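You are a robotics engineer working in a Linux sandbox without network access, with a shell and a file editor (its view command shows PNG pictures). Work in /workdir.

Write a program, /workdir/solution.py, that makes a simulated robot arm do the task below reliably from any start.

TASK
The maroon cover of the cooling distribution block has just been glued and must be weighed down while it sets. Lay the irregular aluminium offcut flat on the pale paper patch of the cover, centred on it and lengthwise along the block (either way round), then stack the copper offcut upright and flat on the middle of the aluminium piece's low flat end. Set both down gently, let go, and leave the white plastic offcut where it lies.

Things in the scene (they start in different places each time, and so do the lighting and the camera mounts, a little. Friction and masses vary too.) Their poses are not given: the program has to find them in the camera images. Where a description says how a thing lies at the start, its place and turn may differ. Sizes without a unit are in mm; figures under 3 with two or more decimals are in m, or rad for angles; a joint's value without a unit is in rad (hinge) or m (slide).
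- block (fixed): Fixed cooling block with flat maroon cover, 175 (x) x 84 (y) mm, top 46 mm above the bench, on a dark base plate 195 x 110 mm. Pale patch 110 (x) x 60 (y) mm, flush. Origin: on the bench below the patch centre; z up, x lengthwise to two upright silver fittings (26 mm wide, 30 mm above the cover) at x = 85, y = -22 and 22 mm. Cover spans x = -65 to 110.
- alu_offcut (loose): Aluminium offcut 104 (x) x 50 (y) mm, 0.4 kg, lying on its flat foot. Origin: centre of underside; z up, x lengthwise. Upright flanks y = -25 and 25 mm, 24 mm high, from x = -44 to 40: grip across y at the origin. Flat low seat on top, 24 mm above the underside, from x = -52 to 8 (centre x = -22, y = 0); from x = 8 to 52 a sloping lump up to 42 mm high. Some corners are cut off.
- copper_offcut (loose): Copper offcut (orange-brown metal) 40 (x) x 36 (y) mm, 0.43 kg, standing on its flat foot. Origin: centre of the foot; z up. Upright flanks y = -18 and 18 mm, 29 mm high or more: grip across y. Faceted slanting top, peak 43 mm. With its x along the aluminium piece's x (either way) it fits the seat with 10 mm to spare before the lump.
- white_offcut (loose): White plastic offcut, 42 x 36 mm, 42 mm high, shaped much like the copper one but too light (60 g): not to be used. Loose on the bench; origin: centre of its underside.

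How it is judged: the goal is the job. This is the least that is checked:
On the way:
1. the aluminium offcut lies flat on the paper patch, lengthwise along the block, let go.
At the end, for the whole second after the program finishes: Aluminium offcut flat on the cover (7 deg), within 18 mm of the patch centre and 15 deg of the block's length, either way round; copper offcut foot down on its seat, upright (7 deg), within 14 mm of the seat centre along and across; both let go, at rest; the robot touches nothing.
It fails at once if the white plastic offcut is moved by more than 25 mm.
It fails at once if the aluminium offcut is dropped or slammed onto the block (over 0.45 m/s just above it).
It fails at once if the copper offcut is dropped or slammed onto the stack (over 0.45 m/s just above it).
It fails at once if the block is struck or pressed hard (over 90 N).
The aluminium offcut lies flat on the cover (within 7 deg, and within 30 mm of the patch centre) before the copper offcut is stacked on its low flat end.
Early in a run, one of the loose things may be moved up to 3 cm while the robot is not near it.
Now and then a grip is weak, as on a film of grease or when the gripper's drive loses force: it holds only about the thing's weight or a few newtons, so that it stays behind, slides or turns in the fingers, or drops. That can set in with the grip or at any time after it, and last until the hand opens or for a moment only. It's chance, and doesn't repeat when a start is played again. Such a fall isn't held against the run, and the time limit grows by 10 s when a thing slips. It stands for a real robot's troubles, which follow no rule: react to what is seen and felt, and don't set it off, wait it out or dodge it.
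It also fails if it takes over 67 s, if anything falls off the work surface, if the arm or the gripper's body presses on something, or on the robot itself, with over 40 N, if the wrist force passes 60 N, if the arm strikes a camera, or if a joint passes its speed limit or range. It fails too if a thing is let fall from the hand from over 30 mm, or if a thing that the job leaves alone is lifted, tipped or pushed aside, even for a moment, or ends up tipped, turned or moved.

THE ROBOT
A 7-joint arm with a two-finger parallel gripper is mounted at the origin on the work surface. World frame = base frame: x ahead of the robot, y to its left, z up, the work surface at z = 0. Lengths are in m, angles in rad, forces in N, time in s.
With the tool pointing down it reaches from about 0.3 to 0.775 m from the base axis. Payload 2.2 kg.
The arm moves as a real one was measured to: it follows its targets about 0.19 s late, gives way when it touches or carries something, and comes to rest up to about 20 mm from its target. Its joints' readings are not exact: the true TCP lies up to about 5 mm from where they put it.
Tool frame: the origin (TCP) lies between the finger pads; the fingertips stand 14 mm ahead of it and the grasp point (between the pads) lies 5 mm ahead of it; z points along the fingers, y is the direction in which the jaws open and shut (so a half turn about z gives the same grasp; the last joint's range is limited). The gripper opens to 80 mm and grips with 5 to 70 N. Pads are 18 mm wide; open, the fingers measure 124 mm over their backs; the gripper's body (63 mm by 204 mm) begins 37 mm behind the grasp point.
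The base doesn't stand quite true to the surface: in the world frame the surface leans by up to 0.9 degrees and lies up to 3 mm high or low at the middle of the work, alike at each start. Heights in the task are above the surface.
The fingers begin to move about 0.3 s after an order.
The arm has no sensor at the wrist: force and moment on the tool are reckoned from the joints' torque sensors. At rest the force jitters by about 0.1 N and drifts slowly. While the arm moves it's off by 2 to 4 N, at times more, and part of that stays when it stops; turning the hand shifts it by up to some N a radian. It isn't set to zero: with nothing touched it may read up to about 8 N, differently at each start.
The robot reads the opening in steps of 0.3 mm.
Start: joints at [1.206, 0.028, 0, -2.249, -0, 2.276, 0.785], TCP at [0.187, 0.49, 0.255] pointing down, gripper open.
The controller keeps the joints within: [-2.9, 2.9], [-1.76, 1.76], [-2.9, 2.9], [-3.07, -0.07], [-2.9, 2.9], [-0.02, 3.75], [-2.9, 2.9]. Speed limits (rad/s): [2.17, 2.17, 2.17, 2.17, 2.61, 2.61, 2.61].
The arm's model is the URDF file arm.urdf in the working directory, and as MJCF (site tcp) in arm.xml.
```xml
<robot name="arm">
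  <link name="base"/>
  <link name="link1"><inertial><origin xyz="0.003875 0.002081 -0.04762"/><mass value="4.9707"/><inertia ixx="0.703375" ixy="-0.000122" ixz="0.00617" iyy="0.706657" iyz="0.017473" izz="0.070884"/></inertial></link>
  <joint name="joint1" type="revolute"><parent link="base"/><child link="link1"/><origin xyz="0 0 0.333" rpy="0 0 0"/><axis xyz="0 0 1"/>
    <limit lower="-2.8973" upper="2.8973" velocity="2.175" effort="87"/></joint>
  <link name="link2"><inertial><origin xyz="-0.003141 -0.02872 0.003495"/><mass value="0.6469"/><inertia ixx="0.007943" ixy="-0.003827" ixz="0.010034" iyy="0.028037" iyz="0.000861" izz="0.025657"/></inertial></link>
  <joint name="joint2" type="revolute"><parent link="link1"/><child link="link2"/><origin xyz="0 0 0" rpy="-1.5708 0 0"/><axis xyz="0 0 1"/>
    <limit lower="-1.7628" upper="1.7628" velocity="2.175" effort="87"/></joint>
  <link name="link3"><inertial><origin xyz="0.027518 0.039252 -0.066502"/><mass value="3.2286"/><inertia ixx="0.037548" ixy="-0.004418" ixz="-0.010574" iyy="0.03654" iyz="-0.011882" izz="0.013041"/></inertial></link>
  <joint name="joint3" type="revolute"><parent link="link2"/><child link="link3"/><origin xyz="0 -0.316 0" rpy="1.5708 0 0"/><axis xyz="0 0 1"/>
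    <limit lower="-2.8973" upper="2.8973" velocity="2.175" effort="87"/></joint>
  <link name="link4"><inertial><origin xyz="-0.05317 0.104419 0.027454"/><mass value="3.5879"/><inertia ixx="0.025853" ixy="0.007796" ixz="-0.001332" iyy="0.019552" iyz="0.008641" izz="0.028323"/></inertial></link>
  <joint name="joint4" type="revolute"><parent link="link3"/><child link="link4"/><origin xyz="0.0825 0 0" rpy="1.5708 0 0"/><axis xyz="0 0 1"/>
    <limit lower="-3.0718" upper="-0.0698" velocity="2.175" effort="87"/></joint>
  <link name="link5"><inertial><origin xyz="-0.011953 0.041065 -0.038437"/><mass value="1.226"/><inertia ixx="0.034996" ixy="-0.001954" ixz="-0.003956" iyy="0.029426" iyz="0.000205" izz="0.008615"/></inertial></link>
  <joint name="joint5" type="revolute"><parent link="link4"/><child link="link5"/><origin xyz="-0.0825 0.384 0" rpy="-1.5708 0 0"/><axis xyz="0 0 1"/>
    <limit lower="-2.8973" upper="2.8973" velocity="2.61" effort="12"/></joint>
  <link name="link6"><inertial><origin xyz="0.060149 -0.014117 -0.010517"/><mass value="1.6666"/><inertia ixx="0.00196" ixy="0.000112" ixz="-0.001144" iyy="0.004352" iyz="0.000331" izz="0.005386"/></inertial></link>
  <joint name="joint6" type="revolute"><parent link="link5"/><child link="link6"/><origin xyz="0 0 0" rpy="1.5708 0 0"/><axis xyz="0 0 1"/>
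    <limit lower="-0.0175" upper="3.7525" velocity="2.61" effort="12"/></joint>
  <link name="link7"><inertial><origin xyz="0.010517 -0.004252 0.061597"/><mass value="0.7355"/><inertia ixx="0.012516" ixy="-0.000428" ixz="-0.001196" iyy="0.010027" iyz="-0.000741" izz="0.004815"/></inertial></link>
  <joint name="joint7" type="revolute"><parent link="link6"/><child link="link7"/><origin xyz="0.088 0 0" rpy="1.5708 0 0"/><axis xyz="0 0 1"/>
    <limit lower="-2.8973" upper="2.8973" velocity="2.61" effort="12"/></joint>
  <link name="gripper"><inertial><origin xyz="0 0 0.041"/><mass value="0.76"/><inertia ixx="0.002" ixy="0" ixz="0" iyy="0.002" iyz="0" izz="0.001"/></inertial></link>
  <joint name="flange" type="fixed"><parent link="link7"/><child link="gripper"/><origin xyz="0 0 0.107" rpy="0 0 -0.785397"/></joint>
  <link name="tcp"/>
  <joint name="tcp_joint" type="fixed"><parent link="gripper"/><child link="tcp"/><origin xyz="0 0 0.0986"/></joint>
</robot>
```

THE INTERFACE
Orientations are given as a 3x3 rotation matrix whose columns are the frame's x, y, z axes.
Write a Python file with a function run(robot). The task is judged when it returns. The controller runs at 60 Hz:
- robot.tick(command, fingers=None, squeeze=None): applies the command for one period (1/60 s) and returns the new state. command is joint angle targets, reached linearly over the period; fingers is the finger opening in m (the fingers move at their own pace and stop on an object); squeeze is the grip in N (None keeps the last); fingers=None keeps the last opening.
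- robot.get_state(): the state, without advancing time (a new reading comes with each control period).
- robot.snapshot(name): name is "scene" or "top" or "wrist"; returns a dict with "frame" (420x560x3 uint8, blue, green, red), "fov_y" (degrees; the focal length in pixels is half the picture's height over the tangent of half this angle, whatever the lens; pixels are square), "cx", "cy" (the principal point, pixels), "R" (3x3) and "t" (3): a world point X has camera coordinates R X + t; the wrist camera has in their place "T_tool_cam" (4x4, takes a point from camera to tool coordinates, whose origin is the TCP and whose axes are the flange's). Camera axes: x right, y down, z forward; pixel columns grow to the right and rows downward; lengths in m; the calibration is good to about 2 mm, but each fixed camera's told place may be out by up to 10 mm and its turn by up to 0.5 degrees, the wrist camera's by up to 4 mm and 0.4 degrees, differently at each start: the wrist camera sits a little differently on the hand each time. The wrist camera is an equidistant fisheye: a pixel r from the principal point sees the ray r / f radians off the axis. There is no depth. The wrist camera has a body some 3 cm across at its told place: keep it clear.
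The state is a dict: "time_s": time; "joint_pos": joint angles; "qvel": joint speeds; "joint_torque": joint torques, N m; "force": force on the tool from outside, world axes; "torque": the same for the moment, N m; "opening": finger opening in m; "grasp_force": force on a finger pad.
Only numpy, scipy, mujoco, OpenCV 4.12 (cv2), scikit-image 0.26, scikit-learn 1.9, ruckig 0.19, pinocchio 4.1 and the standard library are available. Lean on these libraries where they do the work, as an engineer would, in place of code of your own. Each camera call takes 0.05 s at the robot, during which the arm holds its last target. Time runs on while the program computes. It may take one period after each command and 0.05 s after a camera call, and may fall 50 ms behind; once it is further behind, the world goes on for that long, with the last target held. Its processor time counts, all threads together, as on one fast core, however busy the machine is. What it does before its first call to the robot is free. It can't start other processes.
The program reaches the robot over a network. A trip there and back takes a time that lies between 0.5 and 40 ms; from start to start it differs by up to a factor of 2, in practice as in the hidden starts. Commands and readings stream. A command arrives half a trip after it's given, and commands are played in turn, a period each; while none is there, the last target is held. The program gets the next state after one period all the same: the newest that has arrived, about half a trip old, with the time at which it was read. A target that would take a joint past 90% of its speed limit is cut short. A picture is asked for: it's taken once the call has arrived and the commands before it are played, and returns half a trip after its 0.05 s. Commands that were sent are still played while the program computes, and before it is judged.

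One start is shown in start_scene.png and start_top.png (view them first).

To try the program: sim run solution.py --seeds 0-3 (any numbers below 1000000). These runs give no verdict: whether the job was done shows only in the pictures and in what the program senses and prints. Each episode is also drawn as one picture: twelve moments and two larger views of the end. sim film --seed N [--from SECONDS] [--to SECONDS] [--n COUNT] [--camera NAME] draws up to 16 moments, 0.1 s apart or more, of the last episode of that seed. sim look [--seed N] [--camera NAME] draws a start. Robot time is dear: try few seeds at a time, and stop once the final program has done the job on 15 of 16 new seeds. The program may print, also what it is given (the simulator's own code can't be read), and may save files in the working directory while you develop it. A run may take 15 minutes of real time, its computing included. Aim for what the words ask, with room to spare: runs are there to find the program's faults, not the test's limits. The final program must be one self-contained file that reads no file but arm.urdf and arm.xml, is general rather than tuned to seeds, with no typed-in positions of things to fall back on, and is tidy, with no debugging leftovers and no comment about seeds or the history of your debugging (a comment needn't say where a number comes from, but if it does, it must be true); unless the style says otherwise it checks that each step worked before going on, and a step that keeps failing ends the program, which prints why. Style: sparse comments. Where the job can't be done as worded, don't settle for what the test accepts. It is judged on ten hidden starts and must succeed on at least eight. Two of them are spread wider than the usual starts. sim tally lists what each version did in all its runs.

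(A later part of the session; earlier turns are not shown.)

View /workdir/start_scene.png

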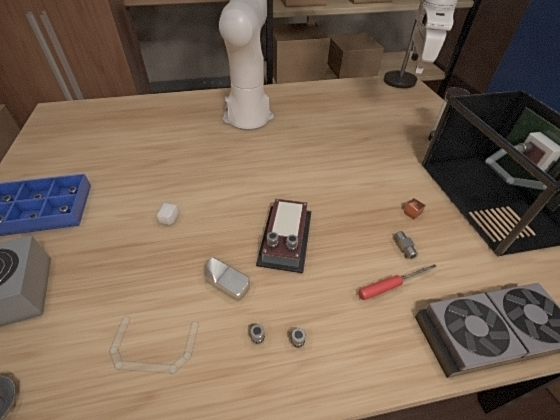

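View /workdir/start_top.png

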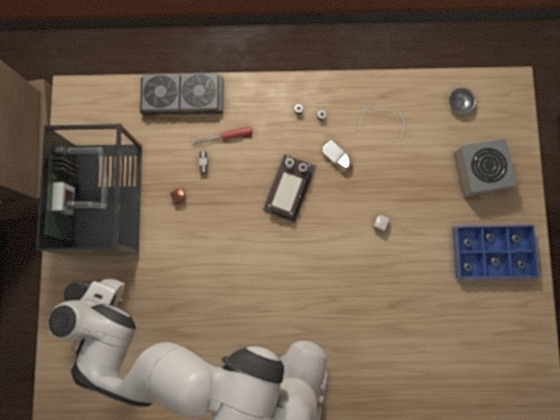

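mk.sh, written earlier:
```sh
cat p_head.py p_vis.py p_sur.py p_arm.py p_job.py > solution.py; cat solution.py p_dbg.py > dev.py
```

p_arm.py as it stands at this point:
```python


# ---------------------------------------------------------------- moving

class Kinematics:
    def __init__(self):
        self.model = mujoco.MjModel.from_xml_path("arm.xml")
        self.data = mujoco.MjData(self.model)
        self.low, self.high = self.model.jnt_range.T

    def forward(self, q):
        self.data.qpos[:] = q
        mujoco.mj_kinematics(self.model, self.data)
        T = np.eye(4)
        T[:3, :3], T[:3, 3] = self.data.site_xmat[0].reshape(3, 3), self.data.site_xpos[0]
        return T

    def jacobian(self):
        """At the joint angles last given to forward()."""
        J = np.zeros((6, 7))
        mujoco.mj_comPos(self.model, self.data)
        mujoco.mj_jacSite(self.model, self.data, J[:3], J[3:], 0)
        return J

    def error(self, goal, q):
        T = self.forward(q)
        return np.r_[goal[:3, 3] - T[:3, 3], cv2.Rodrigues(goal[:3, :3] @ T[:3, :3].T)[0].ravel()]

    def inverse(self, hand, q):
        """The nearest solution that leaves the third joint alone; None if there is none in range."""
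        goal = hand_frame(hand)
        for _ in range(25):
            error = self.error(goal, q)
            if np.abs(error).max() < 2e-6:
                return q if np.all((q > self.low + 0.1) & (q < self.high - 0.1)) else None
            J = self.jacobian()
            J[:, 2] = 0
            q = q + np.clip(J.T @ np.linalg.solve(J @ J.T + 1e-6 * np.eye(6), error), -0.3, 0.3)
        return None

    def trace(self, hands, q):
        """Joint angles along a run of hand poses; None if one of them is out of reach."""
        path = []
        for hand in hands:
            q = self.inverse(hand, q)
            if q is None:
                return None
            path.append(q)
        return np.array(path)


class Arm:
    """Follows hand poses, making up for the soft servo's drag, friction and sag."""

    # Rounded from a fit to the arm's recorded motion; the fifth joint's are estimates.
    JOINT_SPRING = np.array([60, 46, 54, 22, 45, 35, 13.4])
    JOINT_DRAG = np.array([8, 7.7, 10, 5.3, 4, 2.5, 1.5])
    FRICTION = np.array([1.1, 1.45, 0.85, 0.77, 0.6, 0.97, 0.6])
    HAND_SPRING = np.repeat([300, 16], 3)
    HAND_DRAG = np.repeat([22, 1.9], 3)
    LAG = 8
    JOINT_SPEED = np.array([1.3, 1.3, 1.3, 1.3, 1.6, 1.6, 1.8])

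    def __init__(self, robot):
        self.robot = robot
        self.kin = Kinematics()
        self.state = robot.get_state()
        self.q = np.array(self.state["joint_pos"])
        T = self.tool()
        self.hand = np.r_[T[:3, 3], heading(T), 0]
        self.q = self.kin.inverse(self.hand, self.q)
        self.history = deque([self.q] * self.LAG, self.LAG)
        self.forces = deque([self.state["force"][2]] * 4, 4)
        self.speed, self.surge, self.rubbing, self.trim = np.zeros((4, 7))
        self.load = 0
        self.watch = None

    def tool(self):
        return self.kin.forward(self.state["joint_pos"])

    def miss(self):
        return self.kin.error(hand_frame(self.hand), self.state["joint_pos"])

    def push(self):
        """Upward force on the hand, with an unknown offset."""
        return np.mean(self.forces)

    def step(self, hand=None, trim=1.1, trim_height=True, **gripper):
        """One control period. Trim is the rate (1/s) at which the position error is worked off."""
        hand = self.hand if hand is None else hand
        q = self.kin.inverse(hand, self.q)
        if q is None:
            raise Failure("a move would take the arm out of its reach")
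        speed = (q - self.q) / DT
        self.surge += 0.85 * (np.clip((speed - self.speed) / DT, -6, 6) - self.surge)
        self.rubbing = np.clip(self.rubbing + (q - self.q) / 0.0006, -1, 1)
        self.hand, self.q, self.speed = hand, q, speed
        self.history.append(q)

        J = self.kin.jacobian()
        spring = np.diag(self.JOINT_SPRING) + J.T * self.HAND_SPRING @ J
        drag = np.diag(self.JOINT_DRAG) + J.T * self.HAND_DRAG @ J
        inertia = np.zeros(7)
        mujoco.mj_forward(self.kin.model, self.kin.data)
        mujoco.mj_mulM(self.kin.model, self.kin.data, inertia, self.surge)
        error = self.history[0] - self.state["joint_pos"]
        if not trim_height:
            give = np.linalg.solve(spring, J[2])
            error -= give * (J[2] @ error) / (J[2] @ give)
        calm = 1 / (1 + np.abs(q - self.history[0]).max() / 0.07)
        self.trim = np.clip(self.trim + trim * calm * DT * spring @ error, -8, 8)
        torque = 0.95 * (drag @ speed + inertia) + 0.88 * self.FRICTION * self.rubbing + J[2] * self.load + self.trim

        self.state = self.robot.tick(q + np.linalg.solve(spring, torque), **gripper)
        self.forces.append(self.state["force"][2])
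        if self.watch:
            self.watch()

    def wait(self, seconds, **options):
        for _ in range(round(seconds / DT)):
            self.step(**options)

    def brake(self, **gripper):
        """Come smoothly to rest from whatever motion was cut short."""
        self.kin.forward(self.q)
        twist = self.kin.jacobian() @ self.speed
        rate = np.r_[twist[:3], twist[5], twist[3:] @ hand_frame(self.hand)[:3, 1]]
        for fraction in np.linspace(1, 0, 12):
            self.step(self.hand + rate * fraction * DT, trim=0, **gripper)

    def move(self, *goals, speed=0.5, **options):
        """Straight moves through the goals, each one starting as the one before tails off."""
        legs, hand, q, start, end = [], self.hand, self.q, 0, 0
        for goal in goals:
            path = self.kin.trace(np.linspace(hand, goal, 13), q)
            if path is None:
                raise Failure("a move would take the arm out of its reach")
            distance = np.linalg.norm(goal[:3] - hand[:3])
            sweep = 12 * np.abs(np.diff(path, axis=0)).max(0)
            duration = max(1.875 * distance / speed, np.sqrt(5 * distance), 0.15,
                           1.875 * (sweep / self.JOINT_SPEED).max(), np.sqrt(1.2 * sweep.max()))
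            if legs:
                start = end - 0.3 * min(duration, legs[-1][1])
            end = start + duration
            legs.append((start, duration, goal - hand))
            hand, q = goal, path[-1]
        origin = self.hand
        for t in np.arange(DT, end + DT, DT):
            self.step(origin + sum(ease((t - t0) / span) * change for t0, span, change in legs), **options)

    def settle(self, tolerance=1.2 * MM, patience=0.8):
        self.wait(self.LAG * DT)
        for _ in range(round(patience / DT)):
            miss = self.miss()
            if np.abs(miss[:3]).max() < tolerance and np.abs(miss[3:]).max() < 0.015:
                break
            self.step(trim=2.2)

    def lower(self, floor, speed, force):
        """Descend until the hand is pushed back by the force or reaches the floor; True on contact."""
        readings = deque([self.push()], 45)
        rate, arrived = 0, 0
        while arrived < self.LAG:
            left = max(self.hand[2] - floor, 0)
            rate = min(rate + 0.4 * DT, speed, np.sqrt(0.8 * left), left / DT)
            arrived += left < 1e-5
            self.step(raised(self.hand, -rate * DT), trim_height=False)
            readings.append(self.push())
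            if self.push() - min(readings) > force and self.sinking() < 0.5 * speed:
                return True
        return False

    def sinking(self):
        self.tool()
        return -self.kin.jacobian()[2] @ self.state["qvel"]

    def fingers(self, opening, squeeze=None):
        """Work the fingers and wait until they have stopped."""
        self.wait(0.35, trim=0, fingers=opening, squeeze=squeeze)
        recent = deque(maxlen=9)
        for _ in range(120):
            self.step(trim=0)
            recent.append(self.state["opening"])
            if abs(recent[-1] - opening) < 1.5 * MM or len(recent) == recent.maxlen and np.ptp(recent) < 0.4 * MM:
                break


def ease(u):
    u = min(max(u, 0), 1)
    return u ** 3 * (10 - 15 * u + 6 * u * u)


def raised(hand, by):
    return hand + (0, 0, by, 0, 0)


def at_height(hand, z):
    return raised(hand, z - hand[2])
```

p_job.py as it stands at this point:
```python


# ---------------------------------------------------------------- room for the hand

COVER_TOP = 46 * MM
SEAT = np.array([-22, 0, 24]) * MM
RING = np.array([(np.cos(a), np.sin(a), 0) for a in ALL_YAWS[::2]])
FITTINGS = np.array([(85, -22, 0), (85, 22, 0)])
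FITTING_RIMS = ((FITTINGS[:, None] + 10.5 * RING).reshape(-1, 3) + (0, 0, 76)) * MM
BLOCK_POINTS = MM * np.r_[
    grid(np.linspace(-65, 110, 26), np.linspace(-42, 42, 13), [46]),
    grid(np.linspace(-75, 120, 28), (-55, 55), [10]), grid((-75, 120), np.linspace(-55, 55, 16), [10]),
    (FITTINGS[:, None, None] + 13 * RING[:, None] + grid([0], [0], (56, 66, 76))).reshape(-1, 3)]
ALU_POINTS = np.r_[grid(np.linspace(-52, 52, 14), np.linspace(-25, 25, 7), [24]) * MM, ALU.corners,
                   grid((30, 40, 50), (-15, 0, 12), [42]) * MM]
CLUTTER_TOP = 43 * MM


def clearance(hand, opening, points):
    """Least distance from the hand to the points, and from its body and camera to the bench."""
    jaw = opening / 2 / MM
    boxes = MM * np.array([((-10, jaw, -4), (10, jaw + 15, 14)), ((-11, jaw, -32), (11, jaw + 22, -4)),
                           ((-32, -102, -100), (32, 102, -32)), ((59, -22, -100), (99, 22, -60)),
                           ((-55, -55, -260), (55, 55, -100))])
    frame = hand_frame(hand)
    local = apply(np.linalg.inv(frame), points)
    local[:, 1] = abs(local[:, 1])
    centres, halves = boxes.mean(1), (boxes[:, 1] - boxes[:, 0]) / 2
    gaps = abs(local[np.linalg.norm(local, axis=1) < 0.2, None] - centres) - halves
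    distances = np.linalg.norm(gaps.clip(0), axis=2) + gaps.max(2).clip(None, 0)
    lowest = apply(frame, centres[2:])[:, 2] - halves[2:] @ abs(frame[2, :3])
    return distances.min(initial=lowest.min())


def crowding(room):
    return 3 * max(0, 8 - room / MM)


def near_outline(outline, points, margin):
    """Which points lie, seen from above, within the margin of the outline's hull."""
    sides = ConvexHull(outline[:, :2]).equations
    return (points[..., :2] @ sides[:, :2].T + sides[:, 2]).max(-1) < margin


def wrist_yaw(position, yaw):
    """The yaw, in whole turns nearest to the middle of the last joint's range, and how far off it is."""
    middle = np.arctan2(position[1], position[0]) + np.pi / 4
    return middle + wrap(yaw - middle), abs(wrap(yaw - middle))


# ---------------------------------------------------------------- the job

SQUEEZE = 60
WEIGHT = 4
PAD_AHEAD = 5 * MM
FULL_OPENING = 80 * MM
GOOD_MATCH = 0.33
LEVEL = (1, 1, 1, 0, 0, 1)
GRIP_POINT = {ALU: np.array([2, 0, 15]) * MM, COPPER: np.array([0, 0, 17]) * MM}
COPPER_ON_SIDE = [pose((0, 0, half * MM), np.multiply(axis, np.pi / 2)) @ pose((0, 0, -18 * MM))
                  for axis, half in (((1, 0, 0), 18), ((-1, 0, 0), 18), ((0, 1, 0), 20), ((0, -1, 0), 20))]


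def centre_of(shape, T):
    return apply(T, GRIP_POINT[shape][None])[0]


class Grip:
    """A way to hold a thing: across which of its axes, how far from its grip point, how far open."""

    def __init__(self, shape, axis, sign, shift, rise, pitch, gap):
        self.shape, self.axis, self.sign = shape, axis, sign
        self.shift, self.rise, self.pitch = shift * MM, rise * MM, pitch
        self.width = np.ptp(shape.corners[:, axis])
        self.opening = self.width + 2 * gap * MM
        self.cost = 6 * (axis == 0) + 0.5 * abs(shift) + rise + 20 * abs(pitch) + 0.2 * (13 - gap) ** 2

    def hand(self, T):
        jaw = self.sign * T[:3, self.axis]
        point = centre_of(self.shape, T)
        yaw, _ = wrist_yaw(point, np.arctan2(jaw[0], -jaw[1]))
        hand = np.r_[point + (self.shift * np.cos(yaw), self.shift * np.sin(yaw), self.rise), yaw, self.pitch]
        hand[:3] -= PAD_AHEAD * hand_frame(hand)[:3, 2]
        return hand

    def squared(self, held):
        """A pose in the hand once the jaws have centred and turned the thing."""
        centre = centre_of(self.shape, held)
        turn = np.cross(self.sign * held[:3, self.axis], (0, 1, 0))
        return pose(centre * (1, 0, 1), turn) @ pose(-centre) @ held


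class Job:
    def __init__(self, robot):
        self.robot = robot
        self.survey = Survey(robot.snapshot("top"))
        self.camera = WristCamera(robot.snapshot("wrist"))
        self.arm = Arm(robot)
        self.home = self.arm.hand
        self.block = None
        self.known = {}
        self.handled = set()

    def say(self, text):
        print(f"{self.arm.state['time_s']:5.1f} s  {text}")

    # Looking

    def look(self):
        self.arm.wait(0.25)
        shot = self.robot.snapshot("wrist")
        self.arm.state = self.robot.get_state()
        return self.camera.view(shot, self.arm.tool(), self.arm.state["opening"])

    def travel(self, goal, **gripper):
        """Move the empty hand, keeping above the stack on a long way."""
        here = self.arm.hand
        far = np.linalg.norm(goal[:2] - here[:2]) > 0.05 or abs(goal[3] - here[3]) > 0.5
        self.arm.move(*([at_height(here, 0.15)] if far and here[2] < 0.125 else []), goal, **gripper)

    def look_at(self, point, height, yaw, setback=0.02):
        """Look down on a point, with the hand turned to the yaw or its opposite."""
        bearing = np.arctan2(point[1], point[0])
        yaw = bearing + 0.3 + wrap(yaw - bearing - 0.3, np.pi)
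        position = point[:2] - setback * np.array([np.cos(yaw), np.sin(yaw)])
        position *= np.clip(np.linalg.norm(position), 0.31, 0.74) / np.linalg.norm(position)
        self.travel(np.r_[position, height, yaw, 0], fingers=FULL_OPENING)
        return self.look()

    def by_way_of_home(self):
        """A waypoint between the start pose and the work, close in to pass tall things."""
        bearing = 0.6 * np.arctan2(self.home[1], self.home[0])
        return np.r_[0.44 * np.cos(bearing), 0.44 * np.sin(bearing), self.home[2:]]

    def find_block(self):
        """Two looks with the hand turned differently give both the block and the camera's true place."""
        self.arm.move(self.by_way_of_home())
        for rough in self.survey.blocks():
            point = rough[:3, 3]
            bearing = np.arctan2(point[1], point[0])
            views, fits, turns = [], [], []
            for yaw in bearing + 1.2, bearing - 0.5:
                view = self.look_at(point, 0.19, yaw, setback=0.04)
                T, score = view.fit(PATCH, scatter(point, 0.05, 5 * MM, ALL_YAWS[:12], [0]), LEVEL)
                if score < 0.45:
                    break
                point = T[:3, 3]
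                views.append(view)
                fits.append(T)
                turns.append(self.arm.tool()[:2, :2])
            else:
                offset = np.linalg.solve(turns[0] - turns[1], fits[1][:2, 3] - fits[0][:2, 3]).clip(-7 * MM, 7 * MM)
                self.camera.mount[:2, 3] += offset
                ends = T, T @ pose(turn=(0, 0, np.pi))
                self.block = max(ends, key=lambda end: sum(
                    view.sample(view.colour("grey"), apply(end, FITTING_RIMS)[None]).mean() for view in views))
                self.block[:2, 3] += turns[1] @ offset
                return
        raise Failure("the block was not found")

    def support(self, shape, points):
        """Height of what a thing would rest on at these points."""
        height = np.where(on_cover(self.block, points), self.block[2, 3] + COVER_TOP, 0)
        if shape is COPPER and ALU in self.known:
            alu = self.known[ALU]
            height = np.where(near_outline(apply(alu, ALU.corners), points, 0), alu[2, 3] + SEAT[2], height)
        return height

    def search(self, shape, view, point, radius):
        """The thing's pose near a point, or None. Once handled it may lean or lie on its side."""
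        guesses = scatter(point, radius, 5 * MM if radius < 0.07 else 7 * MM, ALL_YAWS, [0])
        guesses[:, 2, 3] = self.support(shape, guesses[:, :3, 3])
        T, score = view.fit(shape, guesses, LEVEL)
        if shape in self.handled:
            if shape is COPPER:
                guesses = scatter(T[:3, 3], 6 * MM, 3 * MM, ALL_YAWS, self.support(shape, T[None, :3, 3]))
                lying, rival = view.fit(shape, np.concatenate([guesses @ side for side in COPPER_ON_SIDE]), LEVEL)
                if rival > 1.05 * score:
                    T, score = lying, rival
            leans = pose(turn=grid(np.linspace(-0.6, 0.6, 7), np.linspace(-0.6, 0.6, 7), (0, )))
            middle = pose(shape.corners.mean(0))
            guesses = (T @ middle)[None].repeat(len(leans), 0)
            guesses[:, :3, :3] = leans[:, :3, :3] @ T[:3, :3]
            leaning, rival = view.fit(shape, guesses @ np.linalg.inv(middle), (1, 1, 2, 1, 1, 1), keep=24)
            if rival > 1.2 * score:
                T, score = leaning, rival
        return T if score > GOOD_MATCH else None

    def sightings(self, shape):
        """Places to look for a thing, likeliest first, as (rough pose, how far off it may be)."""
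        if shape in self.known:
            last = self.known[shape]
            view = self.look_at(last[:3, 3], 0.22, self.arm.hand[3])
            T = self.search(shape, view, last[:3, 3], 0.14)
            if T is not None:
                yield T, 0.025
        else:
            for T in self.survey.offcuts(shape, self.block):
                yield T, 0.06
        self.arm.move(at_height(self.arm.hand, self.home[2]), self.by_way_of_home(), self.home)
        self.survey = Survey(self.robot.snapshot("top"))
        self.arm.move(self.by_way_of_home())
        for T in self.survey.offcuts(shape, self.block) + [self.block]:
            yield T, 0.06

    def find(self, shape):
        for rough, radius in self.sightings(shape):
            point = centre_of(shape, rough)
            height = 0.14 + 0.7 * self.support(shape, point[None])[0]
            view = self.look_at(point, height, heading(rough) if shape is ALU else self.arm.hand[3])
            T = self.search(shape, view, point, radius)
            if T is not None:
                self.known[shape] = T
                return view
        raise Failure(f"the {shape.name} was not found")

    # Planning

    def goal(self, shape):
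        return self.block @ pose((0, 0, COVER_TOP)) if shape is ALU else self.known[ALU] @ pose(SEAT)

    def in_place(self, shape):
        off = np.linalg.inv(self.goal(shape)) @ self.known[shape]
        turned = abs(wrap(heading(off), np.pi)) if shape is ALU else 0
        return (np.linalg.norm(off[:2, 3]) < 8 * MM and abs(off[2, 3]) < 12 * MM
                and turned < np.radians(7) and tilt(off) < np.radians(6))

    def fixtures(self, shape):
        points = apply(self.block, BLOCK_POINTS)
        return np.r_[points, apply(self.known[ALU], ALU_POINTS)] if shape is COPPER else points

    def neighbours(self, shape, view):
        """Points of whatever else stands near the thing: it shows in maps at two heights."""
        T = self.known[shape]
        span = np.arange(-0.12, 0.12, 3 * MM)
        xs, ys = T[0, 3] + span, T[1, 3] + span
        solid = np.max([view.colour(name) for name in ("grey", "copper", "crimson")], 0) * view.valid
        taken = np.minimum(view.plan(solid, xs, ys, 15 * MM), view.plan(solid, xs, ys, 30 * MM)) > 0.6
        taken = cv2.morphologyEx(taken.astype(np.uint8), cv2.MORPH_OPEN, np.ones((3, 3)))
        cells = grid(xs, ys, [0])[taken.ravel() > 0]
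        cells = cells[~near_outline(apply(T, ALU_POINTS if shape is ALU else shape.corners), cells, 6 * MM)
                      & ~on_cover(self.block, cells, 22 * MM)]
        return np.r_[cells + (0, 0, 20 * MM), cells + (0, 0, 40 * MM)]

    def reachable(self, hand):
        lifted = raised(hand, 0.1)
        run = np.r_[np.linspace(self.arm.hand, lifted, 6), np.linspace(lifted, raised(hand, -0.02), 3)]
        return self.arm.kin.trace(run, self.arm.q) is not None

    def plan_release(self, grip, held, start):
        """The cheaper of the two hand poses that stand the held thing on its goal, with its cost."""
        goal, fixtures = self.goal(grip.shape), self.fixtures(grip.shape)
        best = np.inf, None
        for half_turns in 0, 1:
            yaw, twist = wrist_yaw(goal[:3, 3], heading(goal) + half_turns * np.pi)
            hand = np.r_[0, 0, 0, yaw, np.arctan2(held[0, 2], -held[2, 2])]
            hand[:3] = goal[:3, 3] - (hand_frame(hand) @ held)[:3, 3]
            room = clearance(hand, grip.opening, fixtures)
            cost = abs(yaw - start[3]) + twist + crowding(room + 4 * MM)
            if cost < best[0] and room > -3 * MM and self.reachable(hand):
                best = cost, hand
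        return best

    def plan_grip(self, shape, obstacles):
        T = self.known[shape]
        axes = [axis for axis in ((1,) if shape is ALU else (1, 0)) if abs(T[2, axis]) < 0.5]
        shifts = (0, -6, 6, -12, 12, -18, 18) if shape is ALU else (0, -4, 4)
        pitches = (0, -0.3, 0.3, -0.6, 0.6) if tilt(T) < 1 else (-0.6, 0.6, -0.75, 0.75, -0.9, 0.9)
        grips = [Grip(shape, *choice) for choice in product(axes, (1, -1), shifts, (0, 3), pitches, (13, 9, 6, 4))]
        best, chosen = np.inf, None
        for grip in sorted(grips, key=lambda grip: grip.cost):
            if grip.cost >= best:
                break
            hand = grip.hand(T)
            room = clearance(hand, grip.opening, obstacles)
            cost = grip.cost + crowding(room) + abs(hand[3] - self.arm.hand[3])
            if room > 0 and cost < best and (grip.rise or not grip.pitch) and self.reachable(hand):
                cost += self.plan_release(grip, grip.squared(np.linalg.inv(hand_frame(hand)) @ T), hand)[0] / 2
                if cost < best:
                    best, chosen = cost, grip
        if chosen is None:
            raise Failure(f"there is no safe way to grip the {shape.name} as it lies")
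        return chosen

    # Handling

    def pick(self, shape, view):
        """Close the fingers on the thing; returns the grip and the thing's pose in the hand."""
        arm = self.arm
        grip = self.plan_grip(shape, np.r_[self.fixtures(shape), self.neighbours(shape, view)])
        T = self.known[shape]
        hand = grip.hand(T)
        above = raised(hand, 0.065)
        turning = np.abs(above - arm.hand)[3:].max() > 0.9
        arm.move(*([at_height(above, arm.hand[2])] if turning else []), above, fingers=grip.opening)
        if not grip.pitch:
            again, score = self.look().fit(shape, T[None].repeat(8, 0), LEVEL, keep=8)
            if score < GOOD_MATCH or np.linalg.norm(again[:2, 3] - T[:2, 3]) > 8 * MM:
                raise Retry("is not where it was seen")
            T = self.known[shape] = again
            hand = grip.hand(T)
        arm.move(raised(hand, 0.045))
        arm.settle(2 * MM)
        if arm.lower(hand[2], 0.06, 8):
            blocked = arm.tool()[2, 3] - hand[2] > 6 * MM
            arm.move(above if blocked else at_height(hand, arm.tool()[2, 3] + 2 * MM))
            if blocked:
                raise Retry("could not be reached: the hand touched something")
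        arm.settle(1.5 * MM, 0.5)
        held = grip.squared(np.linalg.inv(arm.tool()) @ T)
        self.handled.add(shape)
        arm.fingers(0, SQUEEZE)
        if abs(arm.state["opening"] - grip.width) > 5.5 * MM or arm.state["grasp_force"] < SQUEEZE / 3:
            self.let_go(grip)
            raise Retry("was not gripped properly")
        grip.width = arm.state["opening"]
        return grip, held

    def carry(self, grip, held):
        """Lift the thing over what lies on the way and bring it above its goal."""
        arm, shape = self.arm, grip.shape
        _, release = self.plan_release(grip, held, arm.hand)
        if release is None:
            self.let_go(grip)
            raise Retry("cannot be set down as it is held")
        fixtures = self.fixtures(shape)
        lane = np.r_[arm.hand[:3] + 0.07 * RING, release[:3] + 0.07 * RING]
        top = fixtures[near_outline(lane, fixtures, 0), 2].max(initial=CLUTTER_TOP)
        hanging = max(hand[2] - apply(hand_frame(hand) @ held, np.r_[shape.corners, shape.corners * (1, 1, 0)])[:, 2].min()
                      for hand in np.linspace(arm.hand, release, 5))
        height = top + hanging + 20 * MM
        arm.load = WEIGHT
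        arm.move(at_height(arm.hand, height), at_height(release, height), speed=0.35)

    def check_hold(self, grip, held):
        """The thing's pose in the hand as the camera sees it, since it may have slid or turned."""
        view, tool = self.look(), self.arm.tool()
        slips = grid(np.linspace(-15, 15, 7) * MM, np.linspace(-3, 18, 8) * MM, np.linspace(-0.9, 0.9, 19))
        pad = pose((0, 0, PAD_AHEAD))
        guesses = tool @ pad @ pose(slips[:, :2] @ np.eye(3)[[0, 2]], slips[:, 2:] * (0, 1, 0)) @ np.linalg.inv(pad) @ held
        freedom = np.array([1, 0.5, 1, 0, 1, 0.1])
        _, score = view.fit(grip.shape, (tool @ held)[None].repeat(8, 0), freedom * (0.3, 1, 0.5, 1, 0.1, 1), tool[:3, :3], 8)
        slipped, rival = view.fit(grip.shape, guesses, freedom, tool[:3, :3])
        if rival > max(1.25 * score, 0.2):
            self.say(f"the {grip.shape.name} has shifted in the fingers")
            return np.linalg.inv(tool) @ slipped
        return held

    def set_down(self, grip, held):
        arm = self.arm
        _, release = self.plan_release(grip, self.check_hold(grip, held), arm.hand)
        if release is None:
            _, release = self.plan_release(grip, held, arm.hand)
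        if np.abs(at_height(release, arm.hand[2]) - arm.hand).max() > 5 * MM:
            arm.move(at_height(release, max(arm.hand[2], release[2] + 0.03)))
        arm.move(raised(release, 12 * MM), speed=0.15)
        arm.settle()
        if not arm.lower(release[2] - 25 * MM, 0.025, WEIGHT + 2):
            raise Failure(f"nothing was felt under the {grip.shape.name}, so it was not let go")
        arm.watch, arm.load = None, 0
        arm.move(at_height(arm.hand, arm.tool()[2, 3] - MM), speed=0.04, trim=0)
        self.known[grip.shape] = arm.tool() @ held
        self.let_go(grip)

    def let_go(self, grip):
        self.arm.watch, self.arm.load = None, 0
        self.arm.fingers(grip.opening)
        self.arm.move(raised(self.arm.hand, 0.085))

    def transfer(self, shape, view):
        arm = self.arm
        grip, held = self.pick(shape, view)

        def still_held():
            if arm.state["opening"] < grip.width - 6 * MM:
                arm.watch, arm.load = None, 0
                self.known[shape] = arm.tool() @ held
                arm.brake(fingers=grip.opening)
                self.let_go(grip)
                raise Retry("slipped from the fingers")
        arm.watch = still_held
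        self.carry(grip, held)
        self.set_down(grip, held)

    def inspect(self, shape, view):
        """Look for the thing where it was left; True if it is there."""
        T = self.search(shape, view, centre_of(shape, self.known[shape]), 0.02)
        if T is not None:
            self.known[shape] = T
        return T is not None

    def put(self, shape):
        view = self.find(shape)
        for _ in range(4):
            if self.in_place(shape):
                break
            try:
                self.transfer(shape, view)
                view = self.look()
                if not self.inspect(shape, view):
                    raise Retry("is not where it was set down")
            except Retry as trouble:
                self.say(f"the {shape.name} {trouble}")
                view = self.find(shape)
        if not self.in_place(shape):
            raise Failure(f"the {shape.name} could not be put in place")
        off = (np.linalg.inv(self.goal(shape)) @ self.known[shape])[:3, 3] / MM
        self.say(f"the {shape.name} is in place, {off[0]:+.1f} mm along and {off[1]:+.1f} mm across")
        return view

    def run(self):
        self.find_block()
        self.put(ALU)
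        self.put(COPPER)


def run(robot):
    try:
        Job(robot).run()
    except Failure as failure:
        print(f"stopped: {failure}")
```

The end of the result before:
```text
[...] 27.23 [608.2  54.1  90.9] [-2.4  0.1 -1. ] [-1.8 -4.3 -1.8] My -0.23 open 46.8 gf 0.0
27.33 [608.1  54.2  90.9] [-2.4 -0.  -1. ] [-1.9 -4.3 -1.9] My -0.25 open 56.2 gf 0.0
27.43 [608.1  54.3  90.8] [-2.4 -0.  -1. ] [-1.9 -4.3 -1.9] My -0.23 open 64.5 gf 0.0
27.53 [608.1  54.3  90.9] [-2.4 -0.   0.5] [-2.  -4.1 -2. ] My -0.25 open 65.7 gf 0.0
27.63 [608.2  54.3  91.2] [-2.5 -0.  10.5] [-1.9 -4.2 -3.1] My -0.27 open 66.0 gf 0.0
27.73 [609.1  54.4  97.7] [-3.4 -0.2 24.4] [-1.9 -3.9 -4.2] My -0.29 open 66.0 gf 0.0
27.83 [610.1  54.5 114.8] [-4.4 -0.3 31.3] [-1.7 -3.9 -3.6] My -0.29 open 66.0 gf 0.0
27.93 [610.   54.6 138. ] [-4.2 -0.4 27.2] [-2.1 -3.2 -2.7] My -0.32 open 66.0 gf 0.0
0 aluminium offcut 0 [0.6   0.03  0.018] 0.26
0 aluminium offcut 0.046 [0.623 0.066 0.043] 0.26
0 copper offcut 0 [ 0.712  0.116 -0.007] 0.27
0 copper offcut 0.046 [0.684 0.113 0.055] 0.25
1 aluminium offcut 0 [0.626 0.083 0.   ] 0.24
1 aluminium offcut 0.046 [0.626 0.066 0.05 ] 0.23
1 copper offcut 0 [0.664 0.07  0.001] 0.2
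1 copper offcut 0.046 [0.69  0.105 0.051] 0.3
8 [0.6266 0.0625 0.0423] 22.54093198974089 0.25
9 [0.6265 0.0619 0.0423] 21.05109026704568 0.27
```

```bash
cd /workdir; python3 - <<'E'
import re
s=open('p_arm.py').read()
s=s.replace("np.sqrt(5 * distance)","np.sqrt(min(10 * distance, 0.5 + 4 * distance))")
a=s.index("    def lower(");b=s.index("    def sinking")
s=s[:a]+'''    def lower(self, floor, speed, force, free=None):
        """Descend until pushed back by the force, over the reading when free; False if the floor comes first."""
        readings = deque([self.push()], 60)
        rate, arrived = 0, 0
        while arrived < self.LAG:
            left = max(self.hand[2] - floor, 0)
            rate = min(rate + 0.4 * DT, speed, np.sqrt(0.4 * left), left / DT)
            arrived += left < 1e-5
            self.step(raised(self.hand, -rate * DT), trim=1.8, trim_height=False)
            readings.append(self.push())
            self.free = min(readings) if free is None else free
            if self.push() - self.free > force and self.sinking() < 0.4 * speed:
                return True
        return False

'''+s[b:]
s=s.replace("        self.load = 0\n","        self.load, self.free = 0, self.push()\n")
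open('p_arm.py','w').write(s)
s=open('p_job.py').read()
a=s.index("    def check_hold");b=s.index("    def let_go")
s=s[:a]+'''    def set_down(self, grip, held):
        arm, shape = self.arm, grip.shape
        if shape is COPPER:
            self.glimpse_alu(self.look())
        _, release = self.plan_release(grip, held, arm.hand)
        if release is None:
            raise Failure(f"there is no room to set the {shape.name} down")
        arm.move(at_height(release, arm.hand[2]))
        arm.settle(2 * MM)
        floor = release[2] - 30 * MM
        landed = arm.lower(release[2] + 12 * MM, 0.05, WEIGHT + 2) or arm.lower(floor, 0.02, WEIGHT + 1)
        if landed:
            # With the grip eased, a thing that has turned in the fingers beds down flat.
            arm.wait(0.45, trim=0, fingers=0, squeeze=LIGHT_SQUEEZE)
            landed = arm.lower(floor, 0.02, WEIGHT + 1.5, arm.free)
        if not landed:
            arm.fingers(0, SQUEEZE)
            raise Failure(f"nothing firm was felt under the {shape.name}, so it was not let go")
        arm.watch, arm.load = None, 0
        arm.move(at_height(arm.hand, arm.tool()[2, 3] - MM), trim=0)
        self.known[shape] = arm.tool() @ held
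        self.let_go(grip)

'''+s[b:]
s=s.replace("SQUEEZE = 60\n","SQUEEZE, LIGHT_SQUEEZE = 60, 8\n").replace("hanging + 20 * MM","hanging + 25 * MM")
s=s.replace("GOOD_MATCH = 0.33","GOOD_MATCH, FAIR_MATCH, PARTIAL_MATCH = 0.33, 0.26, 0.15")
s=s.replace("def search(self, shape, view, point, radius):","def search(self, shape, view, point, radius, least=GOOD_MATCH):").replace("if score > GOOD_MATCH else","if score > least else").replace("self.known[shape]), 0.02)","self.known[shape]), 0.02, FAIR_MATCH)").replace("if score < GOOD_MATCH or","if score < FAIR_MATCH or")
s=s.replace("    # Planning\n",'''    def glimpse_alu(self, view):
        """Bring the placed aluminium's pose up to date from the part that the copper leaves in sight."""
        T = self.known[ALU]
        guesses = scatter(T[:3, 3], 4 * MM, 2 * MM, [heading(T)], [T[2, 3]])
        T, score = view.fit(ALU, guesses, (0.5, 0.5, 0, 0, 0, 0.5), keep=16)
        if score > PARTIAL_MATCH:
            self.known[ALU] = T
        return score > PARTIAL_MATCH

    # Planning
''')
s=s.replace("        self.put(COPPER)\n","""        view = self.put(COPPER)
        if not (self.glimpse_alu(view) and self.in_place(ALU)):
            raise Failure("the aluminium offcut is no longer seen in its place under the copper")
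        self.say("done")
""")
open('p_job.py','w').write(s)
E
sh mk.sh; sim run dev.py --seeds 2-5 > o.txt; cut -c1-150 o.txt | grep -v settle
```

```text
seed 2: ran (49.14 s, 1.18 s of it while the program computed)
  peaks (forces smoothed over 0.04 s; joint_speed as a share of its limit): {'wrist_N': 5.84, 'joint_speed': 0.69}
  printed:
       fit 0 find_block pap [618.1  -0.4   1.5] yaw 160.8 tilt 0.0  0.94
       fit 1 find_block pap [613.4   3.8   1.5] yaw 161.0 tilt 0.0  0.93
       fit 2 search alu [ 455.9 -155.1   -5.3] yaw -42.5 tilt 0.0  0.52
       grip 1 0.0 0.0 0 0.076 room 43.4 cpu 0.01 mount [ 82.3   0.6 -79.5]
       fit 3 pick alu [ 455.1 -153.4   -5.3] yaw -42.3 tilt 0.0  0.49
     10.2 lower False z 13.9 miss [-0.6  0.3  0.8  0.4  1.7  0.1] open 76.2 gf 0.0 [-2.5 -2.1 -5.1]
     11.2 fingers None z 13.7 miss [-0.5  0.2  1.   0.4  1.5 -0. ] open 49.6 gf 60.0 [-2.5 -2.4 -4.8]
     14.6 lower False z 77.8 miss [ 1.3 -1.2  0.8 -0.2 -4.  -2.3] open 49.6 gf 60.0 [-1.5 -1.6 -7.9]
     15.9 lower True z 62.0 miss [-1.1  0.1 -8.4  0.5  4.8 -0.6] open 49.6 gf 59.9 [-3.7 -0.6 -2.6]
     16.4 lower True z 61.8 miss [-1.9  0.1 -8.4  0.5  6.6 -0.4] open 49.9 gf 8.0 [-3.8 -0.6 -1.9]
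     17.3 fingers None z 61.8 miss [-1.7  0.3 -0.9  0.5  6.4 -0.1] open 74.6 gf 0.0 [-2.8 -0.9 -4. ]
       fit 4 search alu [629.7   0.4  54.1] yaw -18.0 tilt 0.0  0.43
       fit 4 search alu [628.3  -0.1  56.4] yaw -18.3 tilt 7.4  0.48
       grip 1 0.0 0.0 0 0.076 room 12.5 cpu 0.02 mount [ 82.3   0.6 -79.5]
       fit 5 pick alu [629.6  -0.6  52.9] yaw -18.8 tilt 0.0  0.40
     21.5 lower False z 73.1 miss [-1.2  0.5 -0.2 -3.4  2.2  0.9] open 76.2 gf 0.0 [-2.1 -1.4 -5. ]
     22.4 fingers None z 72.7 miss [-1.1 -0.6  0.2 -3.4  1.8  0.5] open 49.6 gf 60.0 [-1.7 -2.1 -4.9]
     25.3 lower False z 80.3 miss [ 0.3 -0.4 -0.7  3.3  1.9  5. ] open 49.6 gf 60.0 [-1.8 -2.1 -8.6]
     25.9 lower True z 73.1 miss [-0.7  0.8 -4.1  3.4  2.   6.8] open 49.6 gf 60.0 [-1.5 -2.4 -7.1]
     26.5 lower True z 72.8 miss [-1.6  0.9 -6.9  3.5  4.2  7. ] open 49.9 gf 8.0 [-2.9 -2.5 -2.2]
     27.4 fingers None z 72.8 miss [-1.7  0.9 -1.   3.6  4.8  6.8] open 74.6 gf 0.0 [-1.8 -2.8 -4.7]
       fit 6 search alu [607.6   5.2  39.4] yaw -18.4 tilt 0.0  0.40
       fit 6 search alu [613.3   4.2  47.4] yaw -18.4 tilt 3.3  0.40
       grip 1 0.0 0.003 0 0.076 room 0.8 cpu 0.17 mount [ 82.3   0.6 -79.5]
       fit 7 pick alu [607.2   6.2  40.2] yaw -18.7 tilt 0.0  0.42
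     31.4 lower False z 63.3 miss [-0.4  0.4 -0.1 -0.6  2.  -0.5] open 76.2 gf 0.0 [-1.7 -1.8 -4.6]
     32.3 fingers None z 62.9 miss [-0.3  0.2  0.3 -0.8  1.6  0.1] open 49.6 gf 60.0 [-1.7 -2.2 -4.4]
     34.2 lower False z 82.3 miss [ 1.2  1.7  0.1 -4.8 -3.4  2.8] open 49.6 gf 60.0 [-1.7 -2.6 -8.5]
     35.7 lower True z 63.0 miss [-1.4 -1.3 -9.5 -3.8  4.  -2. ] open 49.6 gf 60.0 [-3.2 -2.4 -3.4]
     36.1 lower True z 62.9 miss [-2.3 -1.2 -9.5 -2.4  7.7 -2.1] open 49.9 gf 8.0 [-3.1 -2.2 -3.2]
     37.1 fingers None z 62.9 miss [-2.2 -0.6 -1.  -1.7  7.5 -1.4] open 74.6 gf 0.0 [-1.7 -2.4 -5.4]
       fit 8 search alu [632.   -0.7  54.7] yaw -18.9 tilt 0.0  0.45
       fit 8 search alu [629.3  -1.2  55.9] yaw -17.9 tilt 7.9  0.44
       grip 1 0.0 0.0 0 0.076 room 13.2 cpu 0.02 mount [ 82.3   0.6 -79.5]
       fit 9 pick alu [632.2  -0.9  53.3] yaw -19.2 tilt 0.0  0.41
     40.9 lower False z 72.8 miss [-0.4 -0.3  0.5  4.7  1.1 -1.1] open 76.2 gf 0.0 [-2.5 -1.4 -5.2]
     41.9 fingers None z 72.5 miss [-0.3 -0.2  0.8  4.6  0.9 -1. ] open 49.6 gf 60.0 [-2.8 -1.2 -4.9]
     44.3 lower False z 80.1 miss [ 0.4 -0.4 -1.2  3.5  2.4 -3.1] open 49.6 gf 60.0 [-1.6 -2.1 -8.3]
     44.8 lower True z 72.6 miss [-0.8 -0.4 -4.8  3.6  2.4 -1.4] open 49.6 gf 60.0 [-2.1 -1.9 -6.9]
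     45.5 lower True z 72.4 miss [-1.8 -0.4 -7.5  3.6  4.8 -1.3] open 49.9 gf 8.0 [-4.  -1.9 -1.1]
     46.4 fingers None z 72.4 miss [-1.9 -0.5 -1.   3.6  5.6 -1.3] open 74.6 gf 0.0 [-2.2 -1.9 -4.5]
       fit 10 search alu [625.6   1.4  57.6] yaw 161.0 tilt 0.0  0.43
       fit 10 search alu [626.6  -6.6  68.6] yaw 161.5 tilt 20.8  0.45
    stopped: the aluminium offcut could not be put in place
    log 75064
seed 3: ran (43.54 s, 1.27 s of it while the program computed)
  peaks (forces smoothed over 0.04 s; joint_speed as a share of its limit): {'wrist_N': 5.32, 'joint_speed': 0.69}
  printed:
       fit 0 find_block pap [494.4  32.3   2.7] yaw 3.4 tilt 0.0  0.94
       fit 1 find_block pap [493.1  33.    2.7] yaw 3.8 tilt 0.0  0.92
       fit 2 search alu [665.9 184.2  -0.4] yaw 88.7 tilt 0.0  0.54
       grip 1 0.0 0.0 0 0.076 room 11.6 cpu 0.02 mount [ 79.4   1.9 -79.5]
       fit 3 pick alu [665.2 184.7   0.8] yaw 89.1 tilt 0.0  0.49
     10.8 lower False z 20.7 miss [-0.  -0.   0.1 -0.2  1.   1.8] open 76.2 gf 0.0 [0.8 0.3 0.6]
     11.7 fingers None z 20.2 miss [-0.2 -0.2  0.5 -0.3  1.3  1.6] open 49.6 gf 59.9 [0.1 0.2 1. ]
     13.2 fingers None z 83.1 miss [-1.7 -0.7 -0.1 -0.9  2.8  0.7] open 74.6 gf 0.0 [1.8 0.1 0.1]
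     14.1 s  the aluminium offcut slipped from the fingers
       fit 4 search alu [673.1 184.5  -1.5] yaw 89.5 tilt 0.0  0.55
       fit 4 search alu [674.4 186.7   4.2] yaw 89.2 tilt 4.2  0.57
       fit 5 search alu [671.8 185.7  -0.4] yaw 89.1 tilt 0.0  0.53
       fit 5 search alu [672.5 187.6   3.2] yaw 89.3 tilt 3.0  0.55
       grip 1 0.0 0.0 0 0.076 room 11.6 cpu 0.01 mount [ 79.4   1.9 -79.5]
       fit 6 pick alu [671.1 186.3   0.9] yaw 89.4 tilt 0.0  0.48
     19.5 lower False z 20.7 miss [-0.4 -0.4  0.2 -1.4  0.9  1.5] open 76.2 gf 0.0 [ 1.2 -0.4  1.8]
     20.4 fingers None z 20.2 miss [-0.3 -0.4  0.6 -1.4  0.9  1.3] open 49.6 gf 59.9 [ 0.7 -0.5  2. ]
     24.3 lower False z 80.1 miss [-1.3 -0.4  0.3 -0.6  1.1  1.9] open 49.6 gf 59.8 [ 1.5 -0.4 -2.6]
     25.6 lower True z 64.1 miss [-2.  -0.4 -8.4 -1.1  8.6  1.9] open 49.6 gf 59.8 [-0.1 -0.2  2.4]
     26.0 lower True z 63.9 miss [-2.4 -0.4 -8.3 -1.2 10.2  2.1] open 49.9 gf 7.9 [-0.2 -0.4  3. ]
     26.9 fingers None z 63.9 miss [-2.1 -0.4 -1.  -1.2  9.2  2.1] open 74.6 gf 0.0 [ 1.4 -0.4  0.4]
       fit 7 search alu [497.6  31.3  43.1] yaw 4.7 tilt 0.0  0.46
       fit 7 search alu [501.5  31.6  49.5] yaw 4.4 tilt 4.5  0.50
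     28.2 s  the aluminium offcut is in place, +3.4 mm along and -2.1 mm across
       fit 8 search cop [468.2 290.9   4.7] yaw 119.1 tilt 0.0  0.54
       grip 1 0.0 0.0 0 0.062 room 58.7 cpu 0.01 mount [ 79.4   1.9 -79.5]
       fit 9 pick cop [466.8 290.6   3.6] yaw 118.8 tilt 0.0  0.66
     33.7 lower False z 25.1 miss [-0.7  0.3  0.5  0.2  1.4  0.1] open 61.9 gf 0.0 [ 0.7 -1.7  0.5]
     34.6 fingers None z 24.9 miss [-0.8  0.3  0.7  0.2  1.5  0.3] open 35.7 gf 59.8 [ 0.1 -2.   1. ]
       fit 10 glimpse_alu alu [496.9  31.4  43.1] yaw 4.9 tilt 0.0  0.30
     38.6 lower False z 101.0 miss [-0.6  0.1 -0.6  0.3  1.6  0.7] open 35.7 gf 59.7 [ 2.2 -2.1 -2.2]
     39.2 lower True z 92.5 miss [-0.9  0.1 -3.4  0.3  2.4  0.3] open 35.7 gf 59.7 [ 1.8 -1.5  0.7]
     39.9 lower True z 92.1 miss [-2.   0.1 -6.   0.1  5.9  0.4] open 36.0 gf 7.9 [ 0.5 -0.8  4.7]
     40.7 fingers None z 92.1 miss [-1.9  0.2 -1.   0.1  6.6  0. ] open 61.0 gf 0.0 [ 2.  -1.2  1.2]
       fit 11 search cop [476.3  27.1  69.6] yaw -175.9 tilt 0.0  0.66
       fit 11 search cop [495.7  28.4  90. ] yaw 4.7 tilt 90.0  0.61
       fit 11 search cop [476.3  26.6  74.1] yaw -175.6 tilt 7.5  0.71
     42.0 s  the copper offcut is in place, +1.1 mm along and -2.4 mm across
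       fit 11 glimpse_alu alu [498.3  31.   43.1] yaw 4.6 tilt 0.0  0.31
     42.0 s  done
    log 53309
seed 4: ran (35.93 s, 1.04 s of it while the program computed)
  peaks (forces smoothed over 0.04 s; joint_speed as a share of its limit): {'wrist_N': 5.95, 'joint_speed': 0.69}
  printed:
       fit 0 find_block pap [561.3 -36.2  -1.6] yaw 160.8 tilt 0.0  0.92
       fit 1 find_block pap [560.6 -35.9  -0.5] yaw 160.8 tilt 0.0  0.90
       fit 2 search alu [ 491.6 -241.5   -9.9] yaw -123.2 tilt 0.0  0.57
       grip 1 0.0 0.0 0 0.076 room 42.1 cpu 0.01 mount [ 79.    2.1 -79.5]
       fit 3 pick alu [ 491.2 -240.4   -8.1] yaw -123.0 tilt 0.0  0.50
     11.2 lower False z 11.5 miss [-0.4  0.4  0.4  0.6  1.3 -1.7] open 76.2 gf 0.0 [-4.9  0.7 -0. ]
     12.1 fingers None z 11.2 miss [-0.4  0.3  0.7  0.5  1.2 -1.9] open 49.6 gf 59.9 [-5.9  1.2  0.7]
     15.3 lower False z 76.8 miss [ 1.4 -1.2  0.1 -0.6 -3.2  5.8] open 49.6 gf 59.9 [-3.1  2.9 -5. ]
     16.7 lower True z 59.7 miss [-2.  -1.  -8.7 -0.   7.4  5.8] open 49.6 gf 59.9 [-5.9  3.   0.6]
     17.3 lower True z 58.4 miss [ -2.9  -1.  -10.8   0.1   9.9   5.8] open 49.9 gf 12.2 [-5.9  2.8  6.3]
     18.3 fingers None z 58.6 miss [-3.  -1.  -1.2  0.1  9.2  5.8] open 74.9 gf 0.0 [-4.   3.1 -1. ]
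       fit 4 search alu [566.1 -36.5  40.3] yaw 162.5 tilt 0.0  0.40
       fit 4 search alu [571.8 -38.5  47.4] yaw 160.7 tilt 8.9  0.47
     19.5 s  the aluminium offcut is in place, +5.0 mm along and +1.0 mm across
       fit 5 search cop [495.7 309.1   3.1] yaw -108.6 tilt 0.0  0.62
       grip 1 0.0 0.0 0 0.062 room 57.1 cpu 0.01 mount [ 79.    2.1 -79.5]
       fit 6 pick cop [495.2 310.3   0.1] yaw -110.0 tilt 0.0  0.67
     25.8 lower False z 21.6 miss [ 0.  -0.9  0.4 -1.1  0.8 -1. ] open 61.9 gf 0.0 [-4.  -0.3 -0.3]
     26.7 fingers None z 21.4 miss [ 0.1 -1.   0.7 -1.   0.6 -0.6] open 35.7 gf 59.9 [-4.1 -0.2  0.1]
       fit 7 glimpse_alu alu [565.2 -35.1  40.3] yaw 160.0 tilt 0.0  0.13
     30.9 lower False z 97.4 miss [ 0.6  1.   0.4 -0.6 -1.1  5.9] open 35.7 gf 59.9 [-3.9  4.9 -6.3]
     31.8 lower True z 88.4 miss [-1.   1.1 -8.  -0.3  3.5  5.9] open 35.7 gf 59.9 [-5.6  3.8 -1.5]
     32.3 lower True z 88.3 miss [-1.8  1.2 -8.  -0.   7.   5.9] open 36.0 gf 8.0 [-5.7  3.2 -1.1]
     33.2 fingers None z 88.3 miss [-1.7  1.1 -1.  -0.1  6.8  5.9] open 61.0 gf 0.0 [-4.6  3.3 -2. ]
       fit 8 search cop [586.8 -45.2  62.6] yaw 162.5 tilt 0.0  0.74
       fit 8 search cop [604.6 -51.   79.7] yaw -17.4 tilt 90.0  0.56
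       fit 8 search cop [586.8 -45.4  62.6] yaw 162.7 tilt 0.4  0.74
     34.4 s  the copper offcut is in place, -0.4 mm along and +2.1 mm across
       fit 8 glimpse_alu alu [565.5 -36.7  40.3] yaw 163.0 tilt 0.0  0.35
     34.4 s  done
    log 66408
seed 5: ran (65.91 s, 1.71 s of it while the program computed)
  peaks (forces smoothed over 0.04 s; joint_speed as a share of its limit): {'wrist_N': 6.26, 'joint_speed': 0.7}
  printed:
       fit 0 find_block pap [551.7 101.6  -0.1] yaw -10.3 tilt 0.0  0.95
       fit 1 find_block pap [550.3  98.1  -0.4] yaw 170.0 tilt 0.0  0.94
       fit 2 search alu [ 601.7 -355.1   -8.9] yaw 32.2 tilt 0.0  0.55
       grip 1 0.0 0.0 0 0.076 room 43.1 cpu 0.01 mount [ 77.1   0.6 -79.5]
       fit 3 pick alu [ 600.5 -353.8   -9.2] yaw 32.3 tilt 0.0  0.45
     10.8 lower False z 11.0 miss [-0.3  0.1 -0.1  0.6  1.7 -0.6] open 75.8 gf 0.0 [ 2.5 -4.1 -0.5]
     11.7 fingers None z 10.4 miss [-0.9  0.3  0.4  1.3  2.9 -0.7] open 49.6 gf 60.0 [ 1.6 -3.7  1. ]
     13.3 fingers None z 81.8 miss [-1.3  0.2  1.2  0.5  1.5 -1.2] open 74.6 gf 0.0 [ 2.  -4.9 -0.9]
     14.2 s  the aluminium offcut slipped from the fingers
       fit 4 search alu [ 606.  -361.6  -10.4] yaw 32.5 tilt 0.0  0.60
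       fit 4 search alu [ 608.  -361.2   -6.6] yaw 32.4 tilt 3.2  0.60
       fit 5 search alu [ 605.4 -359.5   -9.5] yaw 32.7 tilt 0.0  0.56
       fit 5 search alu [ 606.1 -359.4   -9. ] yaw 32.6 tilt 1.1  0.56
       grip 1 0.0 0.0 0 0.076 room 42.5 cpu 0.01 mount [ 77.1   0.6 -79.5]
       fit 6 pick alu [ 604.6 -358.6   -9.1] yaw 33.1 tilt 0.0  0.46
     19.6 lower False z 10.8 miss [-1.   0.   0.1  0.7  2.1  0.8] open 75.8 gf 0.0 [ 3.  -4.7  0.2]
     20.5 fingers None z 10.4 miss [-1.1  0.1  0.5  1.1  2.6 -0. ] open 49.6 gf 60.0 [ 2.2 -3.9  1.5]
     25.9 lower False z 76.6 miss [ 0.1 -0.9  0.8  0.5  0.7  6.5] open 49.6 gf 59.9 [ 2.7 -5.5 -4.6]
     27.2 lower True z 60.4 miss [-2.1 -0.1 -8.7  0.5  8.4  6. ] open 49.6 gf 59.9 [ 1.9 -4.9  0.6]
     27.7 lower True z 60.3 miss [-2.6 -0.1 -8.7  0.2 10.   6.1] open 49.9 gf 8.0 [ 1.5 -5.   1.4]
     28.6 fingers None z 60.3 miss [-2.5 -0.1 -1.   0.3  9.7  6.1] open 74.6 gf 0.0 [ 2.7 -4.8 -0.3]
       fit 7 search alu [563.7  98.6  52.2] yaw -9.0 tilt 0.0  0.47
       fit 7 search alu [563.1  97.9  51.6] yaw -9.3 tilt 1.8  0.49
       grip 1 0.0 0.0 0 0.076 room 12.5 cpu 0.01 mount [ 77.1   0.6 -79.5]
       fit 8 pick alu [564.8  98.   51.6] yaw -9.3 tilt 0.0  0.40
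     33.1 lower False z 71.8 miss [-0.8 -1.5 -0.2 -3.6  2.3  0. ] open 76.2 gf 0.0 [ 3.5 -5.6 -0.8]
     34.1 fingers None z 71.4 miss [-0.8 -0.9  0.2 -2.3  2.   1.7] open 49.6 gf 60.0 [ 4.  -5.6 -0.4]
     37.2 lower False z 77.6 miss [-0.6  0.4 -0.   1.6  2.4  4.8] open 49.6 gf 60.0 [ 3.1 -5.7 -5.4]
     38.0 lower True z 71.4 miss [-1.4 -0.3 -8.4 -1.1  4.5  4.8] open 49.6 gf 60.0 [ 2.5 -6.2 -0.3]
     38.4 lower True z 71.4 miss [-2.2 -0.5 -8.5 -1.8  7.8  4.8] open 49.9 gf 8.0 [ 2.  -5.8  0.2]
     39.4 fingers None z 71.4 miss [-2.1 -0.5 -1.  -1.8  7.7  4.7] open 74.6 gf 0.0 [ 3.3 -5.7 -1. ]
       fit 9 search alu [540.5 102.2  39.2] yaw -10.8 tilt 0.0  0.37
       fit 9 search alu [545.8 102.9  47.2] yaw -10.2 tilt 4.2  0.44
       grip 1 0.0 0.003 0 0.076 room 2.6 cpu 0.08 mount [ 77.1   0.6 -79.5]
       fit 10 pick alu [540.7 103.2  40.8] yaw -10.9 tilt 0.0  0.40
     43.5 lower False z 63.6 miss [-0.9 -0.   0.2 -4.1  1.7  1.1] open 76.2 gf 0.0 [ 3.2 -5.5 -1.2]
     44.4 fingers None z 63.3 miss [-0.7 -1.   0.5 -4.1  1.5  1. ] open 49.6 gf 60.0 [ 3.2 -6.2 -0.7]
     46.0 lower False z 80.4 miss [ 1.3 -0.8 -0.1 -3.3 -3.9  3.8] open 49.6 gf 60.0 [ 3.2 -5.2 -4.8]
     47.3 lower True z 63.3 miss [-1.5  0.1 -8.7 -3.8  3.8  2.5] open 49.6 gf 60.0 [ 1.9 -5.7  0.4]
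     47.8 lower True z 63.3 miss [-2.3 -0.  -8.8 -4.4  7.5  2.4] open 49.9 gf 8.0 [ 1.9 -5.5  0.7]
     48.7 fingers None z 63.5 miss [-2.4  0.  -1.2 -4.4  7.8  2. ] open 74.9 gf 0.0 [ 2.7 -5.3 -0.5]
       fit 11 search alu [551.3  98.4  39.1] yaw -8.7 tilt 0.0  0.45
       fit 11 search alu [555.4  98.1  45.3] yaw -8.9 tilt 2.9  0.47
     50.0 s  the aluminium offcut is in place, +2.2 mm along and -1.7 mm across
       fit 12 search cop [ 428.3 -286.6   -4.2] yaw 160.3 tilt 0.0  0.73
       grip 1 0.0 0.0 0 0.062 room 49.8 cpu 0.01 mount [ 77.1   0.6 -79.5]
       fit 13 pick cop [ 428.5 -285.2   -5.1] yaw 159.9 tilt 0.0  0.79
     55.0 lower False z 15.9 miss [-0.6  0.2  1.   1.1  1.4  0.5] open 61.9 gf 0.0 [ 3.  -5.1 -0.2]
     55.9 fingers None z 15.6 miss [-0.7 -0.   1.2  0.8  1.3  0.5] open 35.7 gf 60.0 [ 2.9 -5.5  0.4]
       fit 14 glimpse_alu alu [552.   99.   39.1] yaw -9.4 tilt 0.0  0.28
     61.0 lower False z 95.4 miss [ 0.5  0.2  0.5  5.1  0.5 -1. ] open 35.7 gf 60.0 [ 2.3 -5.5 -4.4]
     61.7 lower True z 89.5 miss [-1.2 -0.1 -7.2  3.6  5.3 -0.2] open 35.7 gf 60.0 [ 1.3 -5.8  1.2]
     62.1 lower True z 89.4 miss [-2.  -0.3 -7.3  1.8  8.6  1.9] open 36.0 gf 8.0 [ 1.  -6.1  1.4]
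     63.1 fingers None z 89.3 miss [-1.6 -0.2 -0.9  1.5  7.8  2.8] open 61.0 gf 0.0 [ 2.3 -5.9 -0.3]
       fit 15 search cop [530.3 101.9  65.2] yaw 170.3 tilt 0.0  0.71
       fit 15 search cop [548.4  98.6  83.6] yaw -9.6 tilt 90.0  0.54
       fit 15 search cop [530.3 102.1  67. ] yaw 169.5 tilt 3.1  0.73
     64.3 s  the copper offcut is in place, +0.1 mm along and -0.7 mm across
       fit 15 glimpse_alu alu [552.   97.7  39.1] yaw -8.6 tilt 0.0  0.36
     64.3 s  done
    log 92227
seed 2 drawn, picture: /workdir/pics/film_8_2.png
seed 3 drawn, picture: /workdir/pics/film_8_3.png
seed 4 drawn, picture: /workdir/pics/film_8_4.png
seed 5 drawn, picture: /workdir/pics/film_8_5.png
4 run
```

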